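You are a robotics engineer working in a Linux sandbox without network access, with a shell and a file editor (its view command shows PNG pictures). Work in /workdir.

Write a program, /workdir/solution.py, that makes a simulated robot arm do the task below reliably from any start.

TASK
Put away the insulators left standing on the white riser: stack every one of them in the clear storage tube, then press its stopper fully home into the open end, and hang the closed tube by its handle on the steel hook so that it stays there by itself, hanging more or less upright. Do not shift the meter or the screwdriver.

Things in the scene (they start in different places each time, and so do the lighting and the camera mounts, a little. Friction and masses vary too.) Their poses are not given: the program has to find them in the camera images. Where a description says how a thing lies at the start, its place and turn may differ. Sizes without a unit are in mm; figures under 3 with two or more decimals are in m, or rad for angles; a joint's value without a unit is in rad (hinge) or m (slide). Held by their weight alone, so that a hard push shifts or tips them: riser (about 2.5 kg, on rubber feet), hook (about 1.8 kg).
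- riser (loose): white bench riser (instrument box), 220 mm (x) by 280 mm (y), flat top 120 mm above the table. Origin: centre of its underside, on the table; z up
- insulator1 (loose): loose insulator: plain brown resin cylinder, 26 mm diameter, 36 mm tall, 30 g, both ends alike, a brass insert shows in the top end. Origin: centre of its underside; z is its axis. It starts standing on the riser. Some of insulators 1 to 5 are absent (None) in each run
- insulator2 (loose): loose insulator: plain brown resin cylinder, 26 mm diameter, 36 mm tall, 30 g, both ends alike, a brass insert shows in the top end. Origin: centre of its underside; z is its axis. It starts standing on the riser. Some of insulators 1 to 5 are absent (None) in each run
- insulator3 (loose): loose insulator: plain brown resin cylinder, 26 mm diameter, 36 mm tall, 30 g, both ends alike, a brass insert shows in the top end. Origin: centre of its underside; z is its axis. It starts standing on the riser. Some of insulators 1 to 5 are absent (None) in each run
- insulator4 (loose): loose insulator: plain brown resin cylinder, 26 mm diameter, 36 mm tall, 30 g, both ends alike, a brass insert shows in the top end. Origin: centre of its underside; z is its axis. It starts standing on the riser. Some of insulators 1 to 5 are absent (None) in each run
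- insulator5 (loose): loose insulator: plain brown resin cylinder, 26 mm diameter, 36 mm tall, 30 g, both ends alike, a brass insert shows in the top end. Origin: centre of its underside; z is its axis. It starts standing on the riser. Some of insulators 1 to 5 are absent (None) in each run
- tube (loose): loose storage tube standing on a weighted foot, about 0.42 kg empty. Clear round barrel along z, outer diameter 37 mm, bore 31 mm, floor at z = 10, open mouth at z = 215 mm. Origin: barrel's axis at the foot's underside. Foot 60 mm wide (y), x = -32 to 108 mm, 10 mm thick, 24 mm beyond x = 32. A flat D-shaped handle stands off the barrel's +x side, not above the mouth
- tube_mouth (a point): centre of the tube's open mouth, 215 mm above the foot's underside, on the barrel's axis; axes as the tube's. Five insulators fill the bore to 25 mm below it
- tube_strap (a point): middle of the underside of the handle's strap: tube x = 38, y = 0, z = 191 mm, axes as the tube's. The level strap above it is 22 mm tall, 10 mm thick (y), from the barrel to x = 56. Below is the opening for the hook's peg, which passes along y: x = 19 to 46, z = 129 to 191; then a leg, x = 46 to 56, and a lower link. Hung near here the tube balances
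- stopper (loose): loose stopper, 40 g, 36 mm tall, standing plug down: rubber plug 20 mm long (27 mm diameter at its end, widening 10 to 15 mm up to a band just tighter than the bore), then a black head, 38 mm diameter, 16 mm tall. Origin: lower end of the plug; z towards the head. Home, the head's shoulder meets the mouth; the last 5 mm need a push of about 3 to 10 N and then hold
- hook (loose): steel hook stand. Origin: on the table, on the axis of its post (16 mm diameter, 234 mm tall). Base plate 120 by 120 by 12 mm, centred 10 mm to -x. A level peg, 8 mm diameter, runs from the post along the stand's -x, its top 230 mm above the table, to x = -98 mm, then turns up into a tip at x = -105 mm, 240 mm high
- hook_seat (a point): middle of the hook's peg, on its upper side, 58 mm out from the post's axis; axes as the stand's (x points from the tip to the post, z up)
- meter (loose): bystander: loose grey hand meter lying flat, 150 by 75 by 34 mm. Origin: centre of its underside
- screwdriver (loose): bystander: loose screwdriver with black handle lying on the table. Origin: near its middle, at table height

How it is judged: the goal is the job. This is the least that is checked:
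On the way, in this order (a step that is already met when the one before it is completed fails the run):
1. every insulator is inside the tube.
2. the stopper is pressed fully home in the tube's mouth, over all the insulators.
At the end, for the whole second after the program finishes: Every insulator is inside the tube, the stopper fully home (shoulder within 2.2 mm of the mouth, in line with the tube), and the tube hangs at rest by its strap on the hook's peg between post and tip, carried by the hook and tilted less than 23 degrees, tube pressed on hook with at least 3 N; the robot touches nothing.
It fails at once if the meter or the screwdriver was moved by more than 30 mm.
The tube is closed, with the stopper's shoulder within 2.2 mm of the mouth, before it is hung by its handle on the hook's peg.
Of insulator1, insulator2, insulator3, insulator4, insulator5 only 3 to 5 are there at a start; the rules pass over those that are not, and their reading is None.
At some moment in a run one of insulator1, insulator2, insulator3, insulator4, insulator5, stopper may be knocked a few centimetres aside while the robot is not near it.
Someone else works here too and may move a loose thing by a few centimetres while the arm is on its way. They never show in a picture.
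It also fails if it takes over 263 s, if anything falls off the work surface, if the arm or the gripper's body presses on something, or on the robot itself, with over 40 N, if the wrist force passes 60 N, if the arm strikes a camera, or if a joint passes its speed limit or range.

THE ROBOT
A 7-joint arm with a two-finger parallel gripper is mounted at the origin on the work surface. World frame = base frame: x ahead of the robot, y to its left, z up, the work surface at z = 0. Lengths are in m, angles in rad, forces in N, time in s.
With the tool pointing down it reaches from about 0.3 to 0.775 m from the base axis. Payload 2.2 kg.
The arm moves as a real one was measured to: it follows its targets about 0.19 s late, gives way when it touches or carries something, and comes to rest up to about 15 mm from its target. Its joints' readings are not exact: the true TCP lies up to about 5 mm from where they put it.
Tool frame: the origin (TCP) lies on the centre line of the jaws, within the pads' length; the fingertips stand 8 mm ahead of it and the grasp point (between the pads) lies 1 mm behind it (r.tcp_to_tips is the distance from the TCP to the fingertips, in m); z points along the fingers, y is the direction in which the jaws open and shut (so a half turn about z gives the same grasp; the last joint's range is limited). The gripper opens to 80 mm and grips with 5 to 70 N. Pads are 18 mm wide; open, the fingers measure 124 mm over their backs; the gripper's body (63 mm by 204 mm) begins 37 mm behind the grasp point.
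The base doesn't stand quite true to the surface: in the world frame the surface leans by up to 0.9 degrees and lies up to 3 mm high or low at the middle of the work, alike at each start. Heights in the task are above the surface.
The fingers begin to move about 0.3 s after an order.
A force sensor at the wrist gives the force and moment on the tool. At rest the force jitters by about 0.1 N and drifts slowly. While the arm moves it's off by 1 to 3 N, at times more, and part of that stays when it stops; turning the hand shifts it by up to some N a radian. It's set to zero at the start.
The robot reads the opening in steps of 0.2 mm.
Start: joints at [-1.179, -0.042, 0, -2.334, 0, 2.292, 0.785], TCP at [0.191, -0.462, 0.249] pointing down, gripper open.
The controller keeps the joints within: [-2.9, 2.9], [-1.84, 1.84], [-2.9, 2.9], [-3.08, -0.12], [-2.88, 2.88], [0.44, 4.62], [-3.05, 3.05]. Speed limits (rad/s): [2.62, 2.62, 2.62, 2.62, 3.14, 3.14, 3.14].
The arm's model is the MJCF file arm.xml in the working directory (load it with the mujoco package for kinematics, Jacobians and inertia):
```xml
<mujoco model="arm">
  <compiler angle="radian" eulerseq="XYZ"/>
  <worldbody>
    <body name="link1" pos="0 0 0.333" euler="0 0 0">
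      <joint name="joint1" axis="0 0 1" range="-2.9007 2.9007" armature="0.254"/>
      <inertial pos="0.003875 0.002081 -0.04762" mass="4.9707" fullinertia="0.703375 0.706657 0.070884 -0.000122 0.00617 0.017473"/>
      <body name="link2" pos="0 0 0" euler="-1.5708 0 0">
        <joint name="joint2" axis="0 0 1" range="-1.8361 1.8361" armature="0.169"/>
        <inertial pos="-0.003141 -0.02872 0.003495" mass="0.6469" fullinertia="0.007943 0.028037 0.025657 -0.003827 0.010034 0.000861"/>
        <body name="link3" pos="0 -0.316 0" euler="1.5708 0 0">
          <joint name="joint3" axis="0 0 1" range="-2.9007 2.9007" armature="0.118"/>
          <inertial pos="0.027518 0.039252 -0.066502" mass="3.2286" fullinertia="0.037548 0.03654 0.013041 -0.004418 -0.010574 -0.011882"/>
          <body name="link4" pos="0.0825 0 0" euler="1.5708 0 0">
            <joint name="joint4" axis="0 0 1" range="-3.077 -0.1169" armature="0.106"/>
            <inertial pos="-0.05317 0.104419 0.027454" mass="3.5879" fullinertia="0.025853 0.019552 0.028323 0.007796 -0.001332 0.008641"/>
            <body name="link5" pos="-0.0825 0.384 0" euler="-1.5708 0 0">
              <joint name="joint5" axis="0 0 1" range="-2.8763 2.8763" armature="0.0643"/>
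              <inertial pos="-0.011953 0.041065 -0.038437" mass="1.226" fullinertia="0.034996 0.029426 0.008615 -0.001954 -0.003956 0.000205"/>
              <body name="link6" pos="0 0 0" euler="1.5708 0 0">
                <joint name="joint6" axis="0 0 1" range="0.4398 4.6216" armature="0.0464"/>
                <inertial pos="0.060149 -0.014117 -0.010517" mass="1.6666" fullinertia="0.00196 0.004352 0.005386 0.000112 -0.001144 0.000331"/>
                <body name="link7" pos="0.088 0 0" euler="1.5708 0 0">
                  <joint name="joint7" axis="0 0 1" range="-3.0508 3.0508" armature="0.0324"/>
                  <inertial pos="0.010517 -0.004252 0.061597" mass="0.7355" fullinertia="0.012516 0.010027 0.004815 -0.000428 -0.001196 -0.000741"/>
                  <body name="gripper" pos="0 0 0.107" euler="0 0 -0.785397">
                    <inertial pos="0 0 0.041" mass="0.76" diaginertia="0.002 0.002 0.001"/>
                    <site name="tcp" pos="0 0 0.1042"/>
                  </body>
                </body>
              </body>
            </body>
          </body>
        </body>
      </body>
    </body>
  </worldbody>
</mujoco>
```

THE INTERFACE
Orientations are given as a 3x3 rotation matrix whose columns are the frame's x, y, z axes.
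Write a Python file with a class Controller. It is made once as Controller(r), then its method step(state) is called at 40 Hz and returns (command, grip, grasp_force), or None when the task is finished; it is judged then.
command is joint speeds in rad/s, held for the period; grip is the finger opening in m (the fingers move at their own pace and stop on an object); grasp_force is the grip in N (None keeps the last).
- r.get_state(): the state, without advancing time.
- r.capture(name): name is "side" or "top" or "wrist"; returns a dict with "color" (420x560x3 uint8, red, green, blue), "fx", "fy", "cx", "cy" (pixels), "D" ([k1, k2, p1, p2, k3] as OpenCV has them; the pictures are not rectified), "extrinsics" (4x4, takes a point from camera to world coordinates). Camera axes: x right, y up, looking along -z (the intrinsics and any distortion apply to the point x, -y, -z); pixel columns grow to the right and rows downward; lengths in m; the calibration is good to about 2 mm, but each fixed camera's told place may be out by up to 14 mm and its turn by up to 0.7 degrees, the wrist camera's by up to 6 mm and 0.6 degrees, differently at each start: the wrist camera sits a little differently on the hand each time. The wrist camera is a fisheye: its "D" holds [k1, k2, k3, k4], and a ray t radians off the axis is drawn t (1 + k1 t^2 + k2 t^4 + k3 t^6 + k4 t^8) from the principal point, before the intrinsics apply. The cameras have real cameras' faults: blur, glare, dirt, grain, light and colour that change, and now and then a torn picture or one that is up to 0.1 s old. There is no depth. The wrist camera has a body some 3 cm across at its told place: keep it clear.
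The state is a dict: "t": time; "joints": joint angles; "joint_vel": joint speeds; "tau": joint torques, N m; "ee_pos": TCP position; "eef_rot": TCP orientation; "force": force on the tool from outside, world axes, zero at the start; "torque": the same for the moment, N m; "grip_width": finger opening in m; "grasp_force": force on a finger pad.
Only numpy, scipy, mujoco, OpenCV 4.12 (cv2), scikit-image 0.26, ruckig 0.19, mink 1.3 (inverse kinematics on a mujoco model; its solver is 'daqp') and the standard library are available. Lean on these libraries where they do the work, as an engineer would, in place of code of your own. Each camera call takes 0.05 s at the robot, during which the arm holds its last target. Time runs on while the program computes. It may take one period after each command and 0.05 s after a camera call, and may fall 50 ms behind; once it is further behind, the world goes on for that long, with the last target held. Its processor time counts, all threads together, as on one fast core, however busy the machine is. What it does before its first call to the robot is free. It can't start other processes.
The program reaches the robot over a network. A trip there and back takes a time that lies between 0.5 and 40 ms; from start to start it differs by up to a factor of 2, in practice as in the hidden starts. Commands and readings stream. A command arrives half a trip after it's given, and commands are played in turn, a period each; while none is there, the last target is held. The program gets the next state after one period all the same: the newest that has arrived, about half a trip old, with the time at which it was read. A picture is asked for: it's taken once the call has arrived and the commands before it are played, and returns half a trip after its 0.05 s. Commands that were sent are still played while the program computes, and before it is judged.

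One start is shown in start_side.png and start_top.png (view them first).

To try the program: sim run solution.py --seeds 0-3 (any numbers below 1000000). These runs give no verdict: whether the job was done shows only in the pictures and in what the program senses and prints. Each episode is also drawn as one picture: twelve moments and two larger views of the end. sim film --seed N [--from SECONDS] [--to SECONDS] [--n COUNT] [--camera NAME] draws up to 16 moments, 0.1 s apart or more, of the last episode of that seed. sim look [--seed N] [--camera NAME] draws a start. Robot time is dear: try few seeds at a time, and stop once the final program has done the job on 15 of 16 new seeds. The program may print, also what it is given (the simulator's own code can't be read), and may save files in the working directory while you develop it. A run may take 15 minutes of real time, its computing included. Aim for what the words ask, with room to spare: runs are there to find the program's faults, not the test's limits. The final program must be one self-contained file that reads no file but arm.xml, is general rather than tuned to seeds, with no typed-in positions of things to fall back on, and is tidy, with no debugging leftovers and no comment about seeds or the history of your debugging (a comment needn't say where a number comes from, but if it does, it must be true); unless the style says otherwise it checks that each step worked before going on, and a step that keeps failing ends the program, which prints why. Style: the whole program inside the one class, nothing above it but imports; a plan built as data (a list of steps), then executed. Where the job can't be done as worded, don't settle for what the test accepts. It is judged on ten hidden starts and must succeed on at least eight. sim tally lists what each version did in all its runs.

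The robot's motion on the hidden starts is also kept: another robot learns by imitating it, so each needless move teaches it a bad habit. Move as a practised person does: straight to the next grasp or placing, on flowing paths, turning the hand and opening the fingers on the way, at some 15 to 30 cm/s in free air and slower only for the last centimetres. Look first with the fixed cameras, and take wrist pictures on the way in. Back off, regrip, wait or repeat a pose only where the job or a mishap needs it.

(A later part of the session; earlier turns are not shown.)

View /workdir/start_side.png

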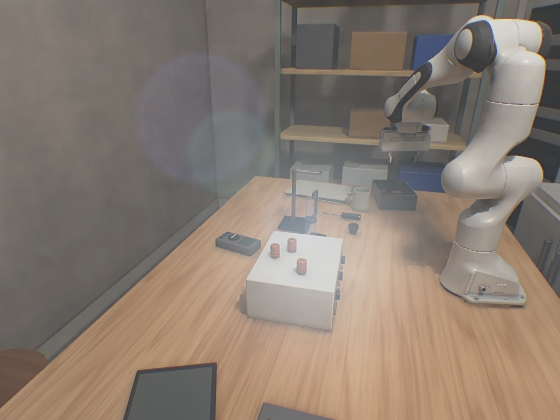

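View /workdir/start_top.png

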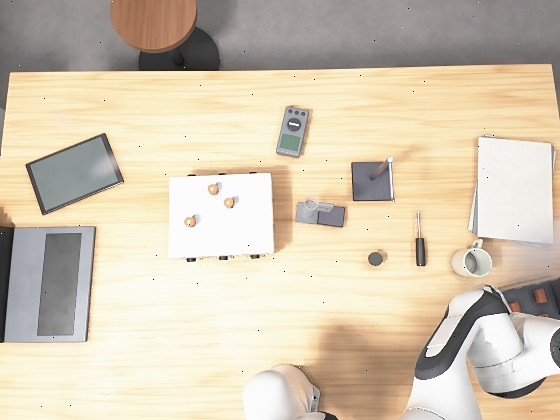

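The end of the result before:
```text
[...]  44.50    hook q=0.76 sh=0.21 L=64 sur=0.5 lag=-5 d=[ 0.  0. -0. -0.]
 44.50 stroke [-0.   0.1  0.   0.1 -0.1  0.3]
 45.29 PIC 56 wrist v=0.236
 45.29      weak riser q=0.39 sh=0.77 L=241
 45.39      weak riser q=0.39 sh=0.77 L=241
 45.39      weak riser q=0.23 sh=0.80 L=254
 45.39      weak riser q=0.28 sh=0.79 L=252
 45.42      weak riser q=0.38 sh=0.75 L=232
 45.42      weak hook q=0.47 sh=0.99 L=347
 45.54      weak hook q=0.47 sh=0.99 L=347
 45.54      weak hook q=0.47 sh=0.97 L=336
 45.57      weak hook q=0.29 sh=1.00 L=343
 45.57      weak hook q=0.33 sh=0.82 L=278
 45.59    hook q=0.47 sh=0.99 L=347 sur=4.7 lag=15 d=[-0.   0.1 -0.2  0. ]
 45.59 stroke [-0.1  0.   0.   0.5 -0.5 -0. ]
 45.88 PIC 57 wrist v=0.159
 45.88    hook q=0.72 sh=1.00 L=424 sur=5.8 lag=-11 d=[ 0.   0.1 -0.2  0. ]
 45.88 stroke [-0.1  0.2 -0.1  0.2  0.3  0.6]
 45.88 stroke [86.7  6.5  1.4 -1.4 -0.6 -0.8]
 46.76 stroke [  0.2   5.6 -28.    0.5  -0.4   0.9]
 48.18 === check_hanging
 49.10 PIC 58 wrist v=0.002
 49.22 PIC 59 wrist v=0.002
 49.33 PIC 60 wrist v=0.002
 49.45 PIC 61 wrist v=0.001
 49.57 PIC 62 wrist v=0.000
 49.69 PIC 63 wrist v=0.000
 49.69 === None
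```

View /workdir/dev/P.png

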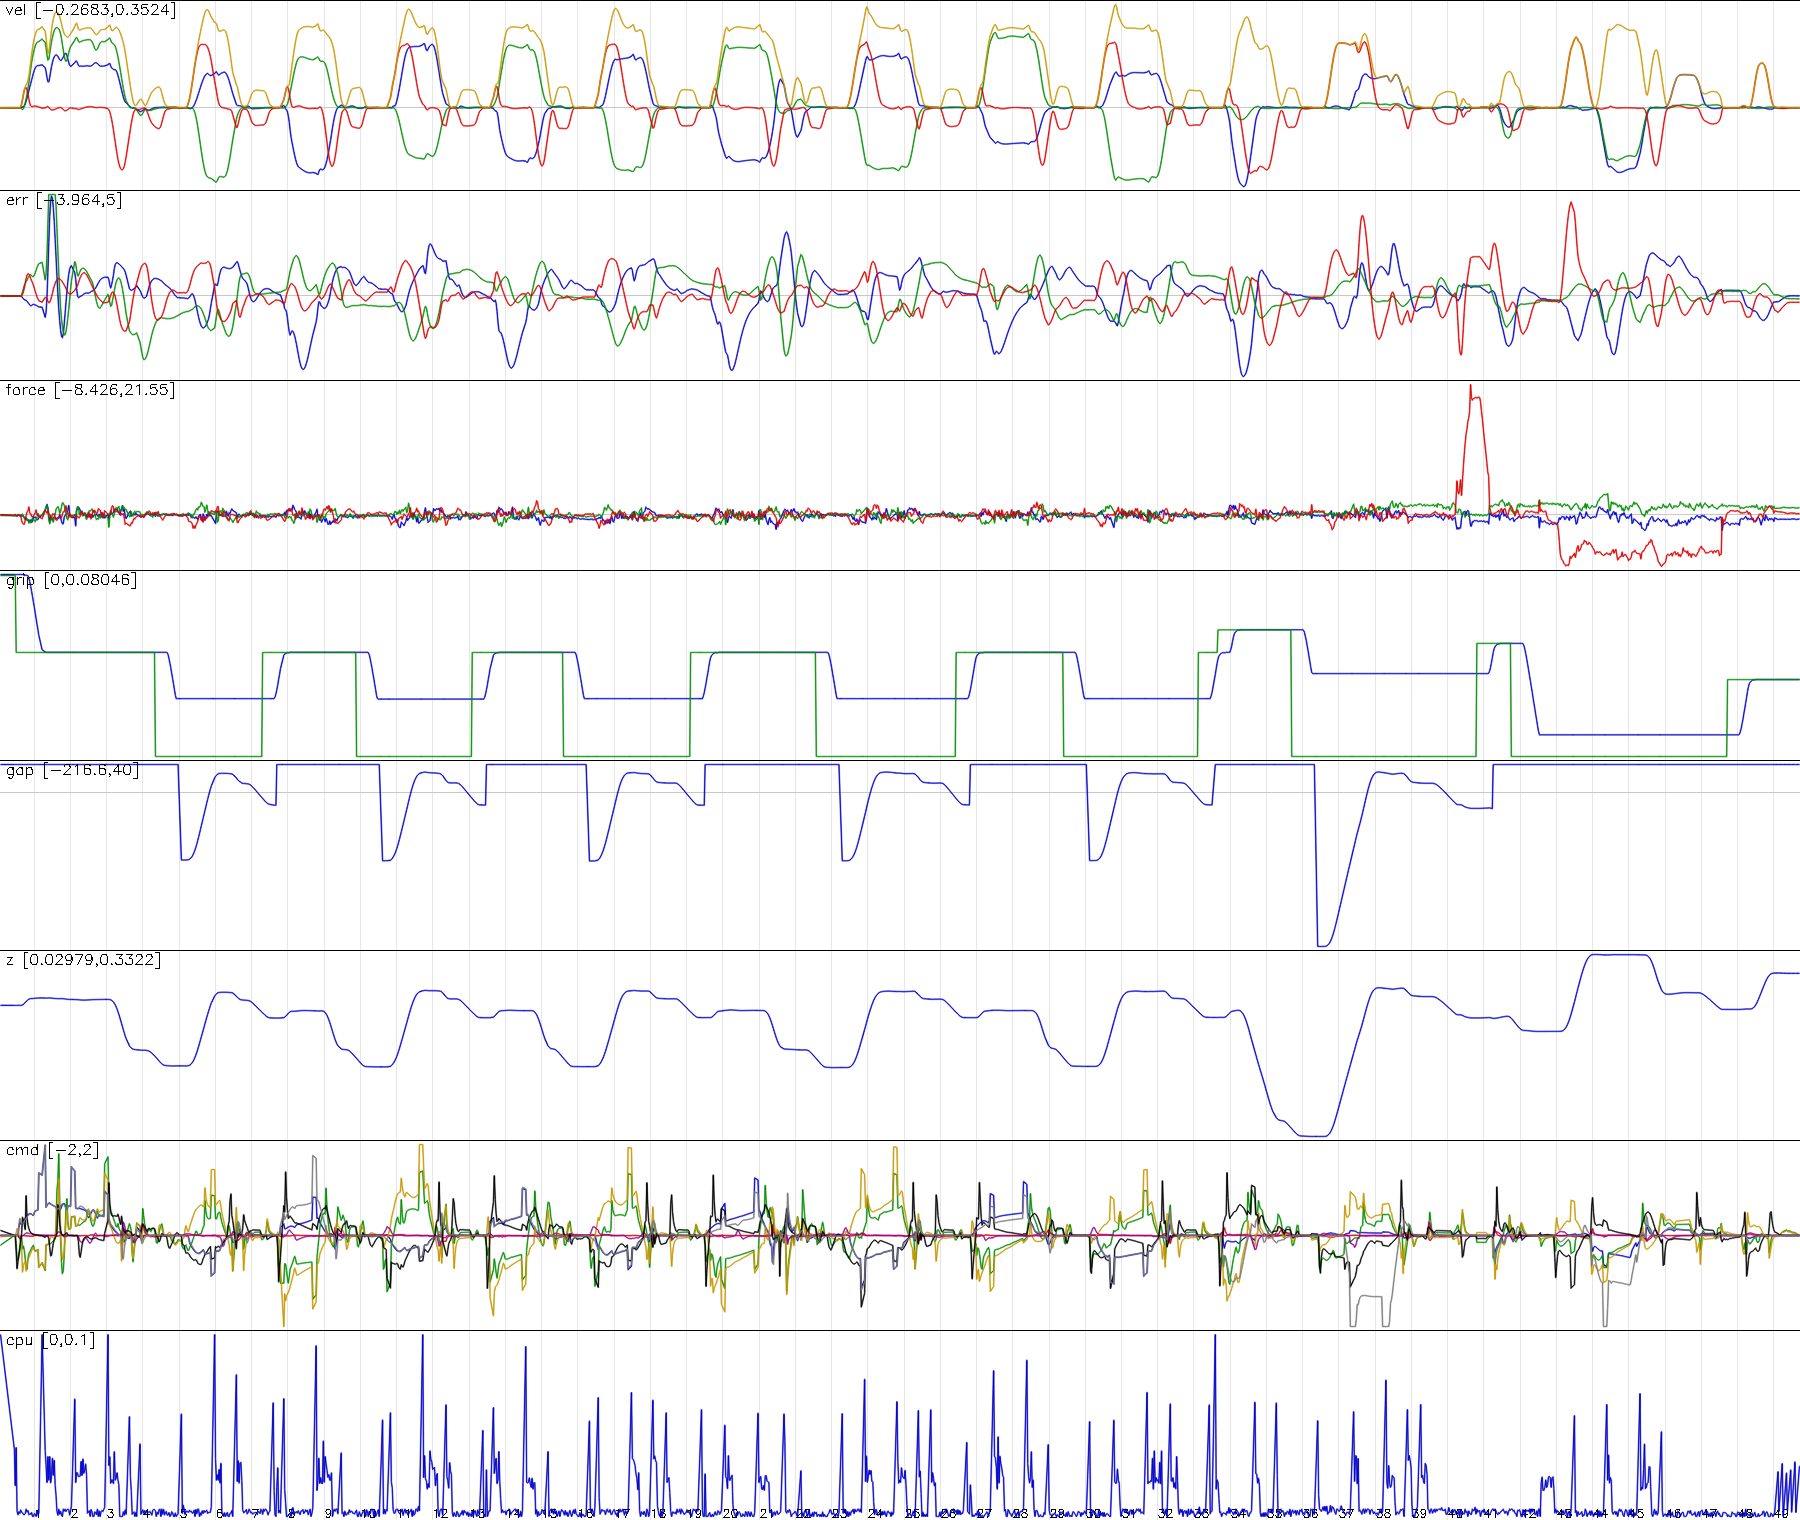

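```bash
cd /workdir/dev; cat > rp.py <<'E'
from off import *
from types import SimpleNamespace as NS
def load(seed): return pickle.load(open(f'/workdir/dev/runs/s{seed}.pkl','rb'))
_c=None
def restore(d,k):
    global _c
    p=d['pics'][k]
    if _c is None: _c=Controller(R(p['state'],{}))
    c=_c; c.r=R(p['state'],{p['cam']:[p['shot']]}); c.mount=d['mount']; c.x=p['x'].copy(); c.P=p['P'].copy()
    c.things={n:NS(**t) for n,t in p['things'].items()}; c.held=p['held']; c.held_turn=p['turn']
    for a,v in p.get('attrs',{}).items(): setattr(c,a,v)
    pic=c.photo(p['cam']); c.x=p['x'].copy(); c.P=p['P'].copy()
    if p['cam']=='wrist': pic.q=p['q']; pic.twist=p['twist']
    c.place_camera(pic); return c,pic
def drain(g):
    try:
        while True: next(g)
    except StopIteration as e: return e.value
def show(c,pic,m,z=4,W=150,txt=''):
    im=cv2.resize(pic.image.clip(0,255).astype(np.uint8),None,fx=z,fy=z,interpolation=cv2.INTER_CUBIC)
    if m is None: return im[:W*z,:W*z]
    px=c.project(pic,m.points@m.R.T+m.p)
    for a,f in zip(px,m.fit/m.size): cv2.circle(im,tuple(((a+.5)*z-.5).round().astype(int)),1,(0,255,0) if f>.6 else (255,255,0) if f>.3 else (255,0,0),-1)
    u,v=np.clip((px.min(0)+px.max(0))/2-W/2,0,[560-W,420-W]).astype(int)*z
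    im=im[v:v+W*z,u:u+W*z].copy(); cv2.putText(im,f'{txt} q={m.quality:.2f}',(5,20),0,.7,(255,255,255),2); return im
def sheet(L,n=3,fn='T'):
    while len(L)%n: L.append(L[0]*0)
    cv2.imwrite(f'/workdir/dev/{fn}.png',np.vstack([np.hstack(L[k:k+n]) for k in range(0,len(L),n)])[...,::-1])
if __name__=='__main__':
    L=[]
    for a in sys.argv[2:]:
        seed,k=a.split(':'); c,pic=restore(load(seed),int(k)); n=sys.argv[1]
        m=c.fit(pic,c.things[n].kind,*c.pose(n),c.solids(pic,n)); L.append(show(c,pic,m,txt=a))
    sheet(L)
E
python rp.py tube 1:8 1:9 1:11 1:45 1:47 1:51 1:52 1:53 1:4
```

View /workdir/dev/T.png

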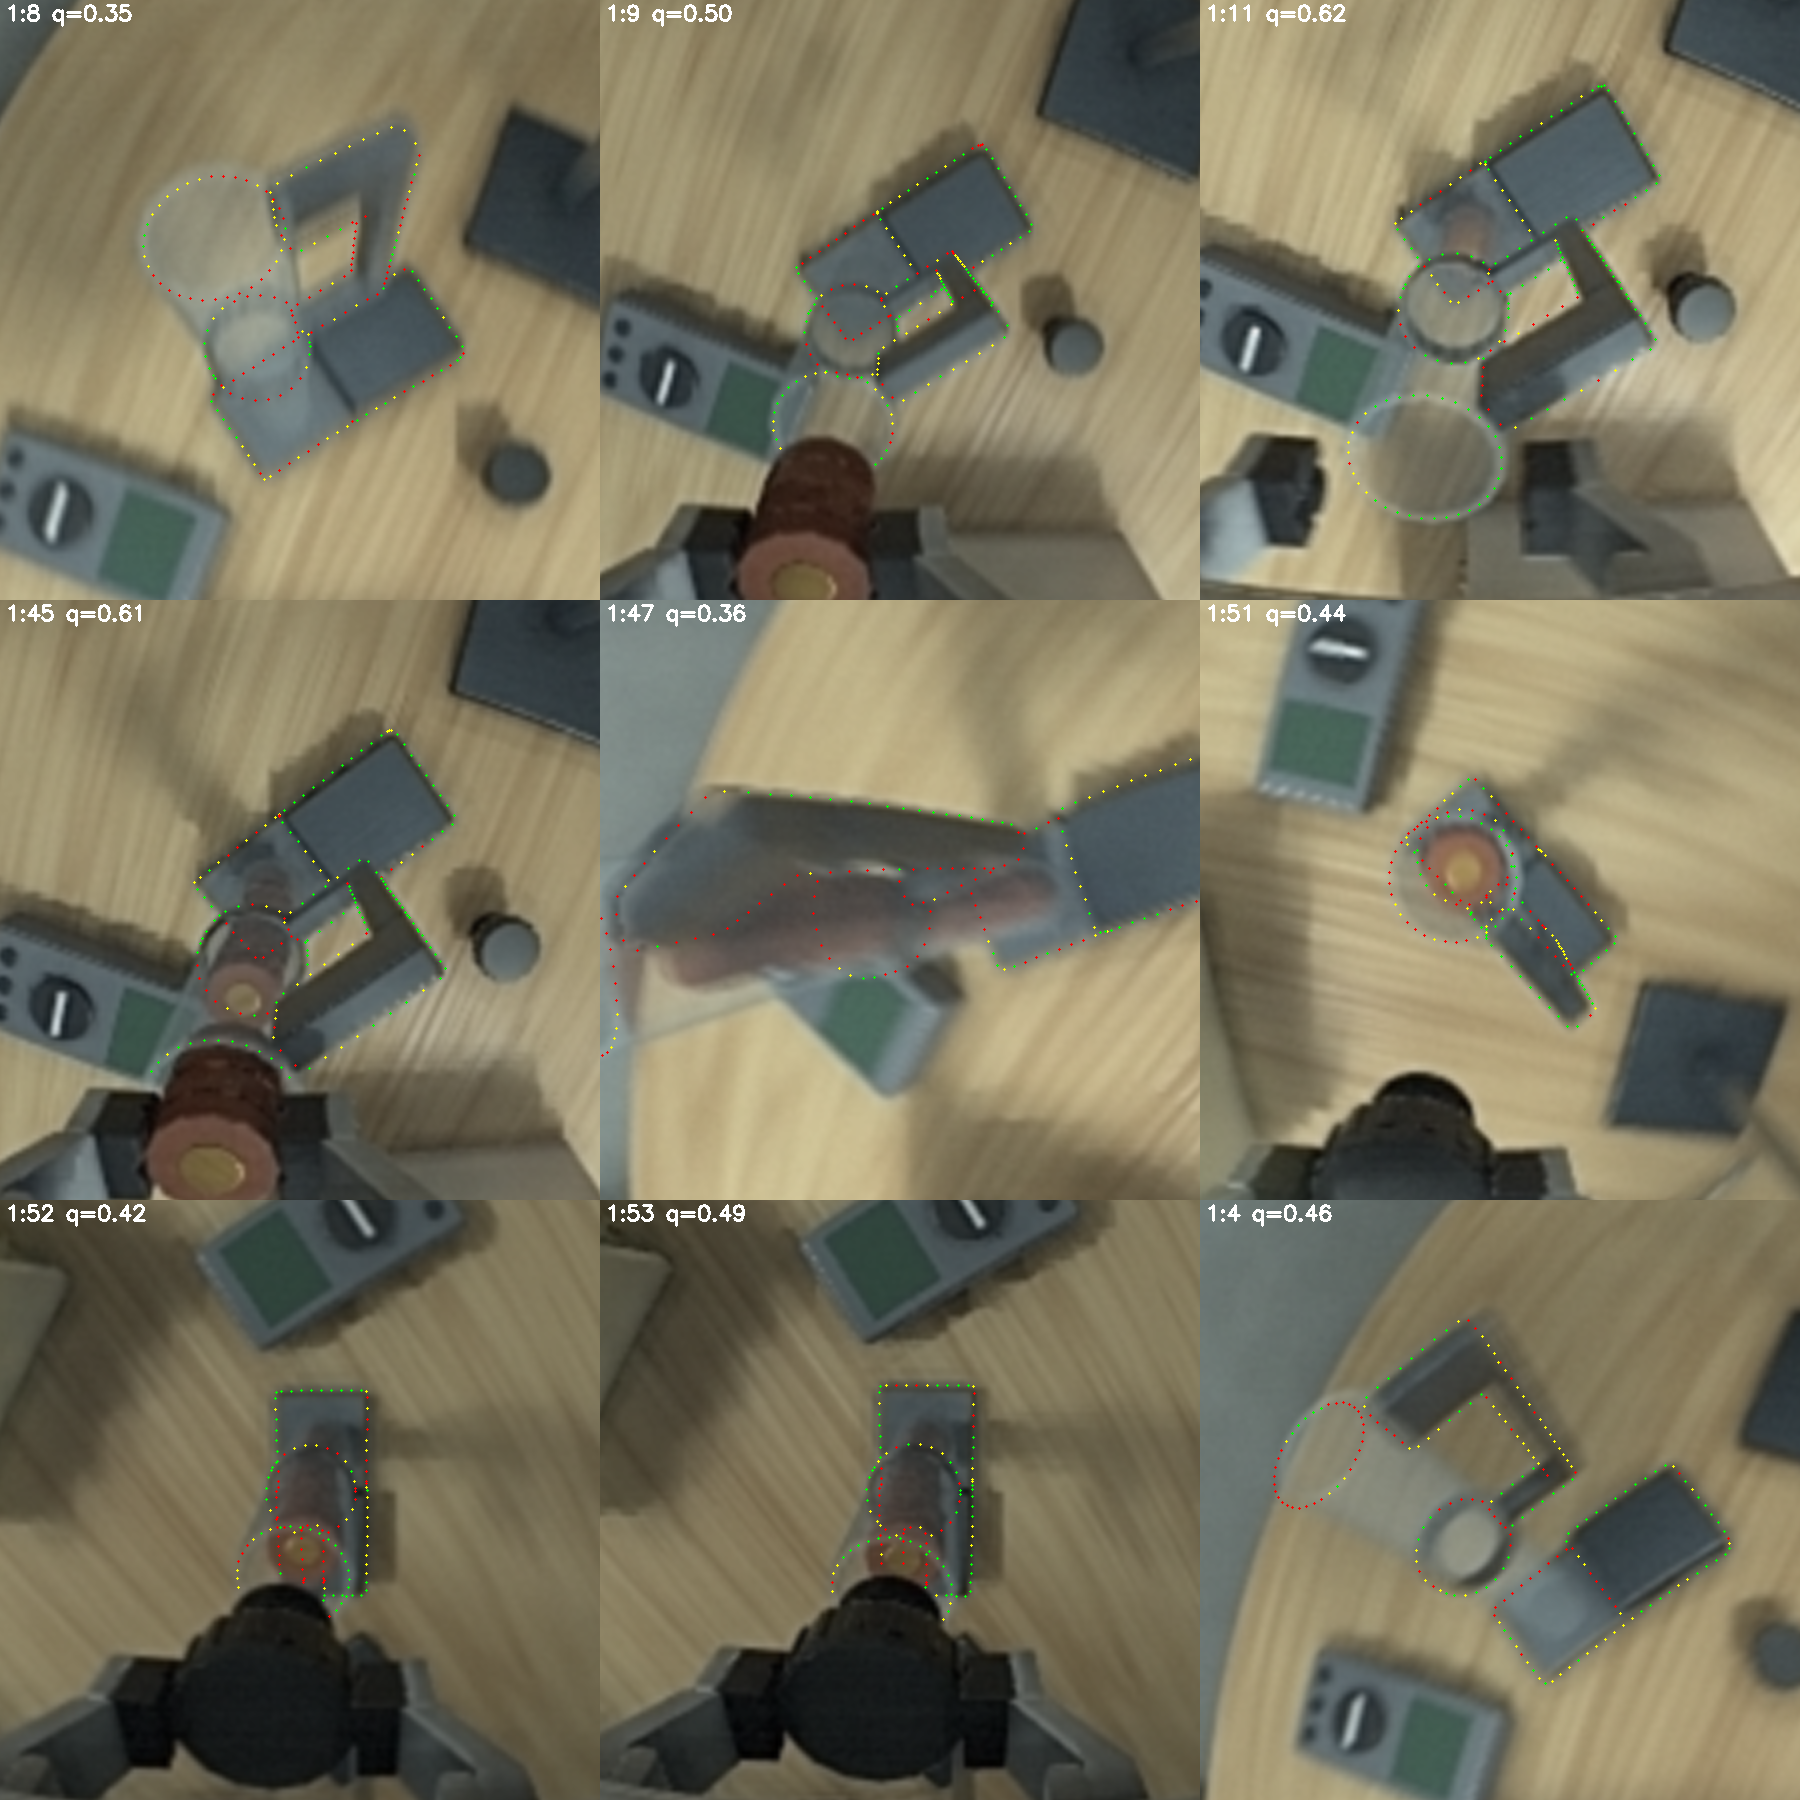

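```bash
cd /workdir/dev; cat > id2.py <<'E'
import pickle,numpy as np,mujoco,sys
from scipy.signal import savgol_filter
from plot import plot
np.set_printoptions(precision=2,suppress=True,linewidth=160)
log=pickle.load(open(f'runs/s{sys.argv[1]}.pkl','rb'))['log']; log=[l for l in log if l['step'] in('pick','drop_in','survey','check_riser')]
g=lambda k:np.array([l[k] for l in log]); t,q,qd,v,tau=g('t'),g('joints'),g('joint_vel'),g('cmd'),g('tau')
qc=q[0]+np.cumsum(v,0)*.025
m=mujoco.MjModel.from_xml_path('../arm.xml'); d=mujoco.MjData(m)
qdd=np.gradient(savgol_filter(qd,5,2,axis=0),t,axis=0)
T=np.c_[t,t+.025].ravel()+np.tile([1e-5,0],len(t)); Q=np.stack([np.vstack([q[:1],qc[:-1]]),qc],1).reshape(-1,7)
Js=[];I=[];C=[]
m.opt.gravity[:]=0
for a,b,c in zip(q,qd,qdd):
    d.qpos[:]=a; d.qvel[:]=b; mujoco.mj_forward(m,d); J=np.zeros((6,7)); mujoco.mj_jacBody(m,d,J[:3],J[3:],8); Js.append(J); r=np.zeros(7); mujoco.mj_mulM(m,d,r,c); I.append(r); C.append(d.qfrc_bias.copy())
Js,I,C=map(np.array,(Js,I,C))
for dl in (.07,.08,.085,.09,.1):
    e=np.array([np.interp(t-dl,T,Q[:,j]) for j in range(7)]).T-q
    c=np.array([(np.diag([40,30,50,25,35,25,10])+J.T*np.repeat([400,15],3)@J)@e[k]-(np.diag([4,6,5,5,3,2,1])+J.T*np.repeat([37,2],3)@J)@qd[k] for k,J in enumerate(Js)])-I-C
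    print(dl)
    for j in range(7):
        k=np.abs(qd[:,j])>.012
        if k.sum()<20: continue
        A=np.c_[np.sign(qd[:,j]),qd[:,j],Js[:,2,j],np.ones(len(t))][k]; x=np.linalg.lstsq(A,c[k,j],rcond=1e-3)[0]; print('  ',j,x,(A@x-c[k,j]).std().round(2),k.sum())
    if dl==.085: plot([np.c_[np.clip(c[:,j],-3,3),np.clip(qd[:,j]*30,-1,1),C[:,j]][:800] for j in range(7)],t[:800],'P.png')
E
python id2.py 1
```

View /workdir/dev/P.png

```text
0.07
   0 [ 1.13  2.64  0.   -0.07] 0.47 692
   1 [ 1.28  0.5   1.43 -0.42] 0.51 1060
   3 [ 0.83  1.43  1.91 -0.04] 0.39 936
   4 [ 0.84 -1.14 -0.    0.1 ] 0.04 51
   5 [0.72 0.58 0.02 0.19] 0.1 1018
   6 [ 0.3   0.43  0.   -0.04] 0.05 703
0.08
   0 [ 1.    1.53  0.   -0.08] 0.38 692
   1 [ 1.16  0.43  1.27 -0.52] 0.39 1060
   3 [ 0.76  0.96  3.29 -0.64] 0.24 936
   4 [ 0.84 -0.61 -0.    0.12] 0.02 51
   5 [0.74 0.49 0.02 0.18] 0.1 1018
   6 [ 0.31  0.28  0.   -0.04] 0.03 703
0.085
   0 [ 0.94  0.99  0.   -0.08] 0.38 692
   1 [ 1.1   0.41  1.17 -0.57] 0.37 1060
   3 [ 0.72  0.74  3.89 -0.9 ] 0.22 936
   4 [ 0.85 -0.43 -0.    0.13] 0.03 51
   5 [0.74 0.45 0.02 0.17] 0.1 1018
   6 [ 0.32  0.21  0.   -0.04] 0.02 703
0.09
   0 [ 0.88  0.45  0.   -0.08] 0.43 692
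   1 [ 1.04  0.39  1.08 -0.62] 0.4 1060
   3 [ 0.68  0.51  4.5  -1.17] 0.25 936
   4 [ 0.85 -0.25 -0.    0.14] 0.03 51
   5 [0.75 0.41 0.01 0.17] 0.11 1018
   6 [ 0.33  0.13  0.   -0.04] 0.03 703
0.1
   0 [ 0.75 -0.67  0.   -0.08] 0.56 692
   1 [ 0.9   0.35  0.86 -0.74] 0.54 1060
   3 [ 0.6   0.06  5.68 -1.69] 0.39 936
   4 [ 0.85  0.13 -0.    0.16] 0.06 51
   5 [0.76 0.33 0.01 0.16] 0.14 1018
   6 [ 0.34 -0.02 -0.   -0.03] 0.05 703
```

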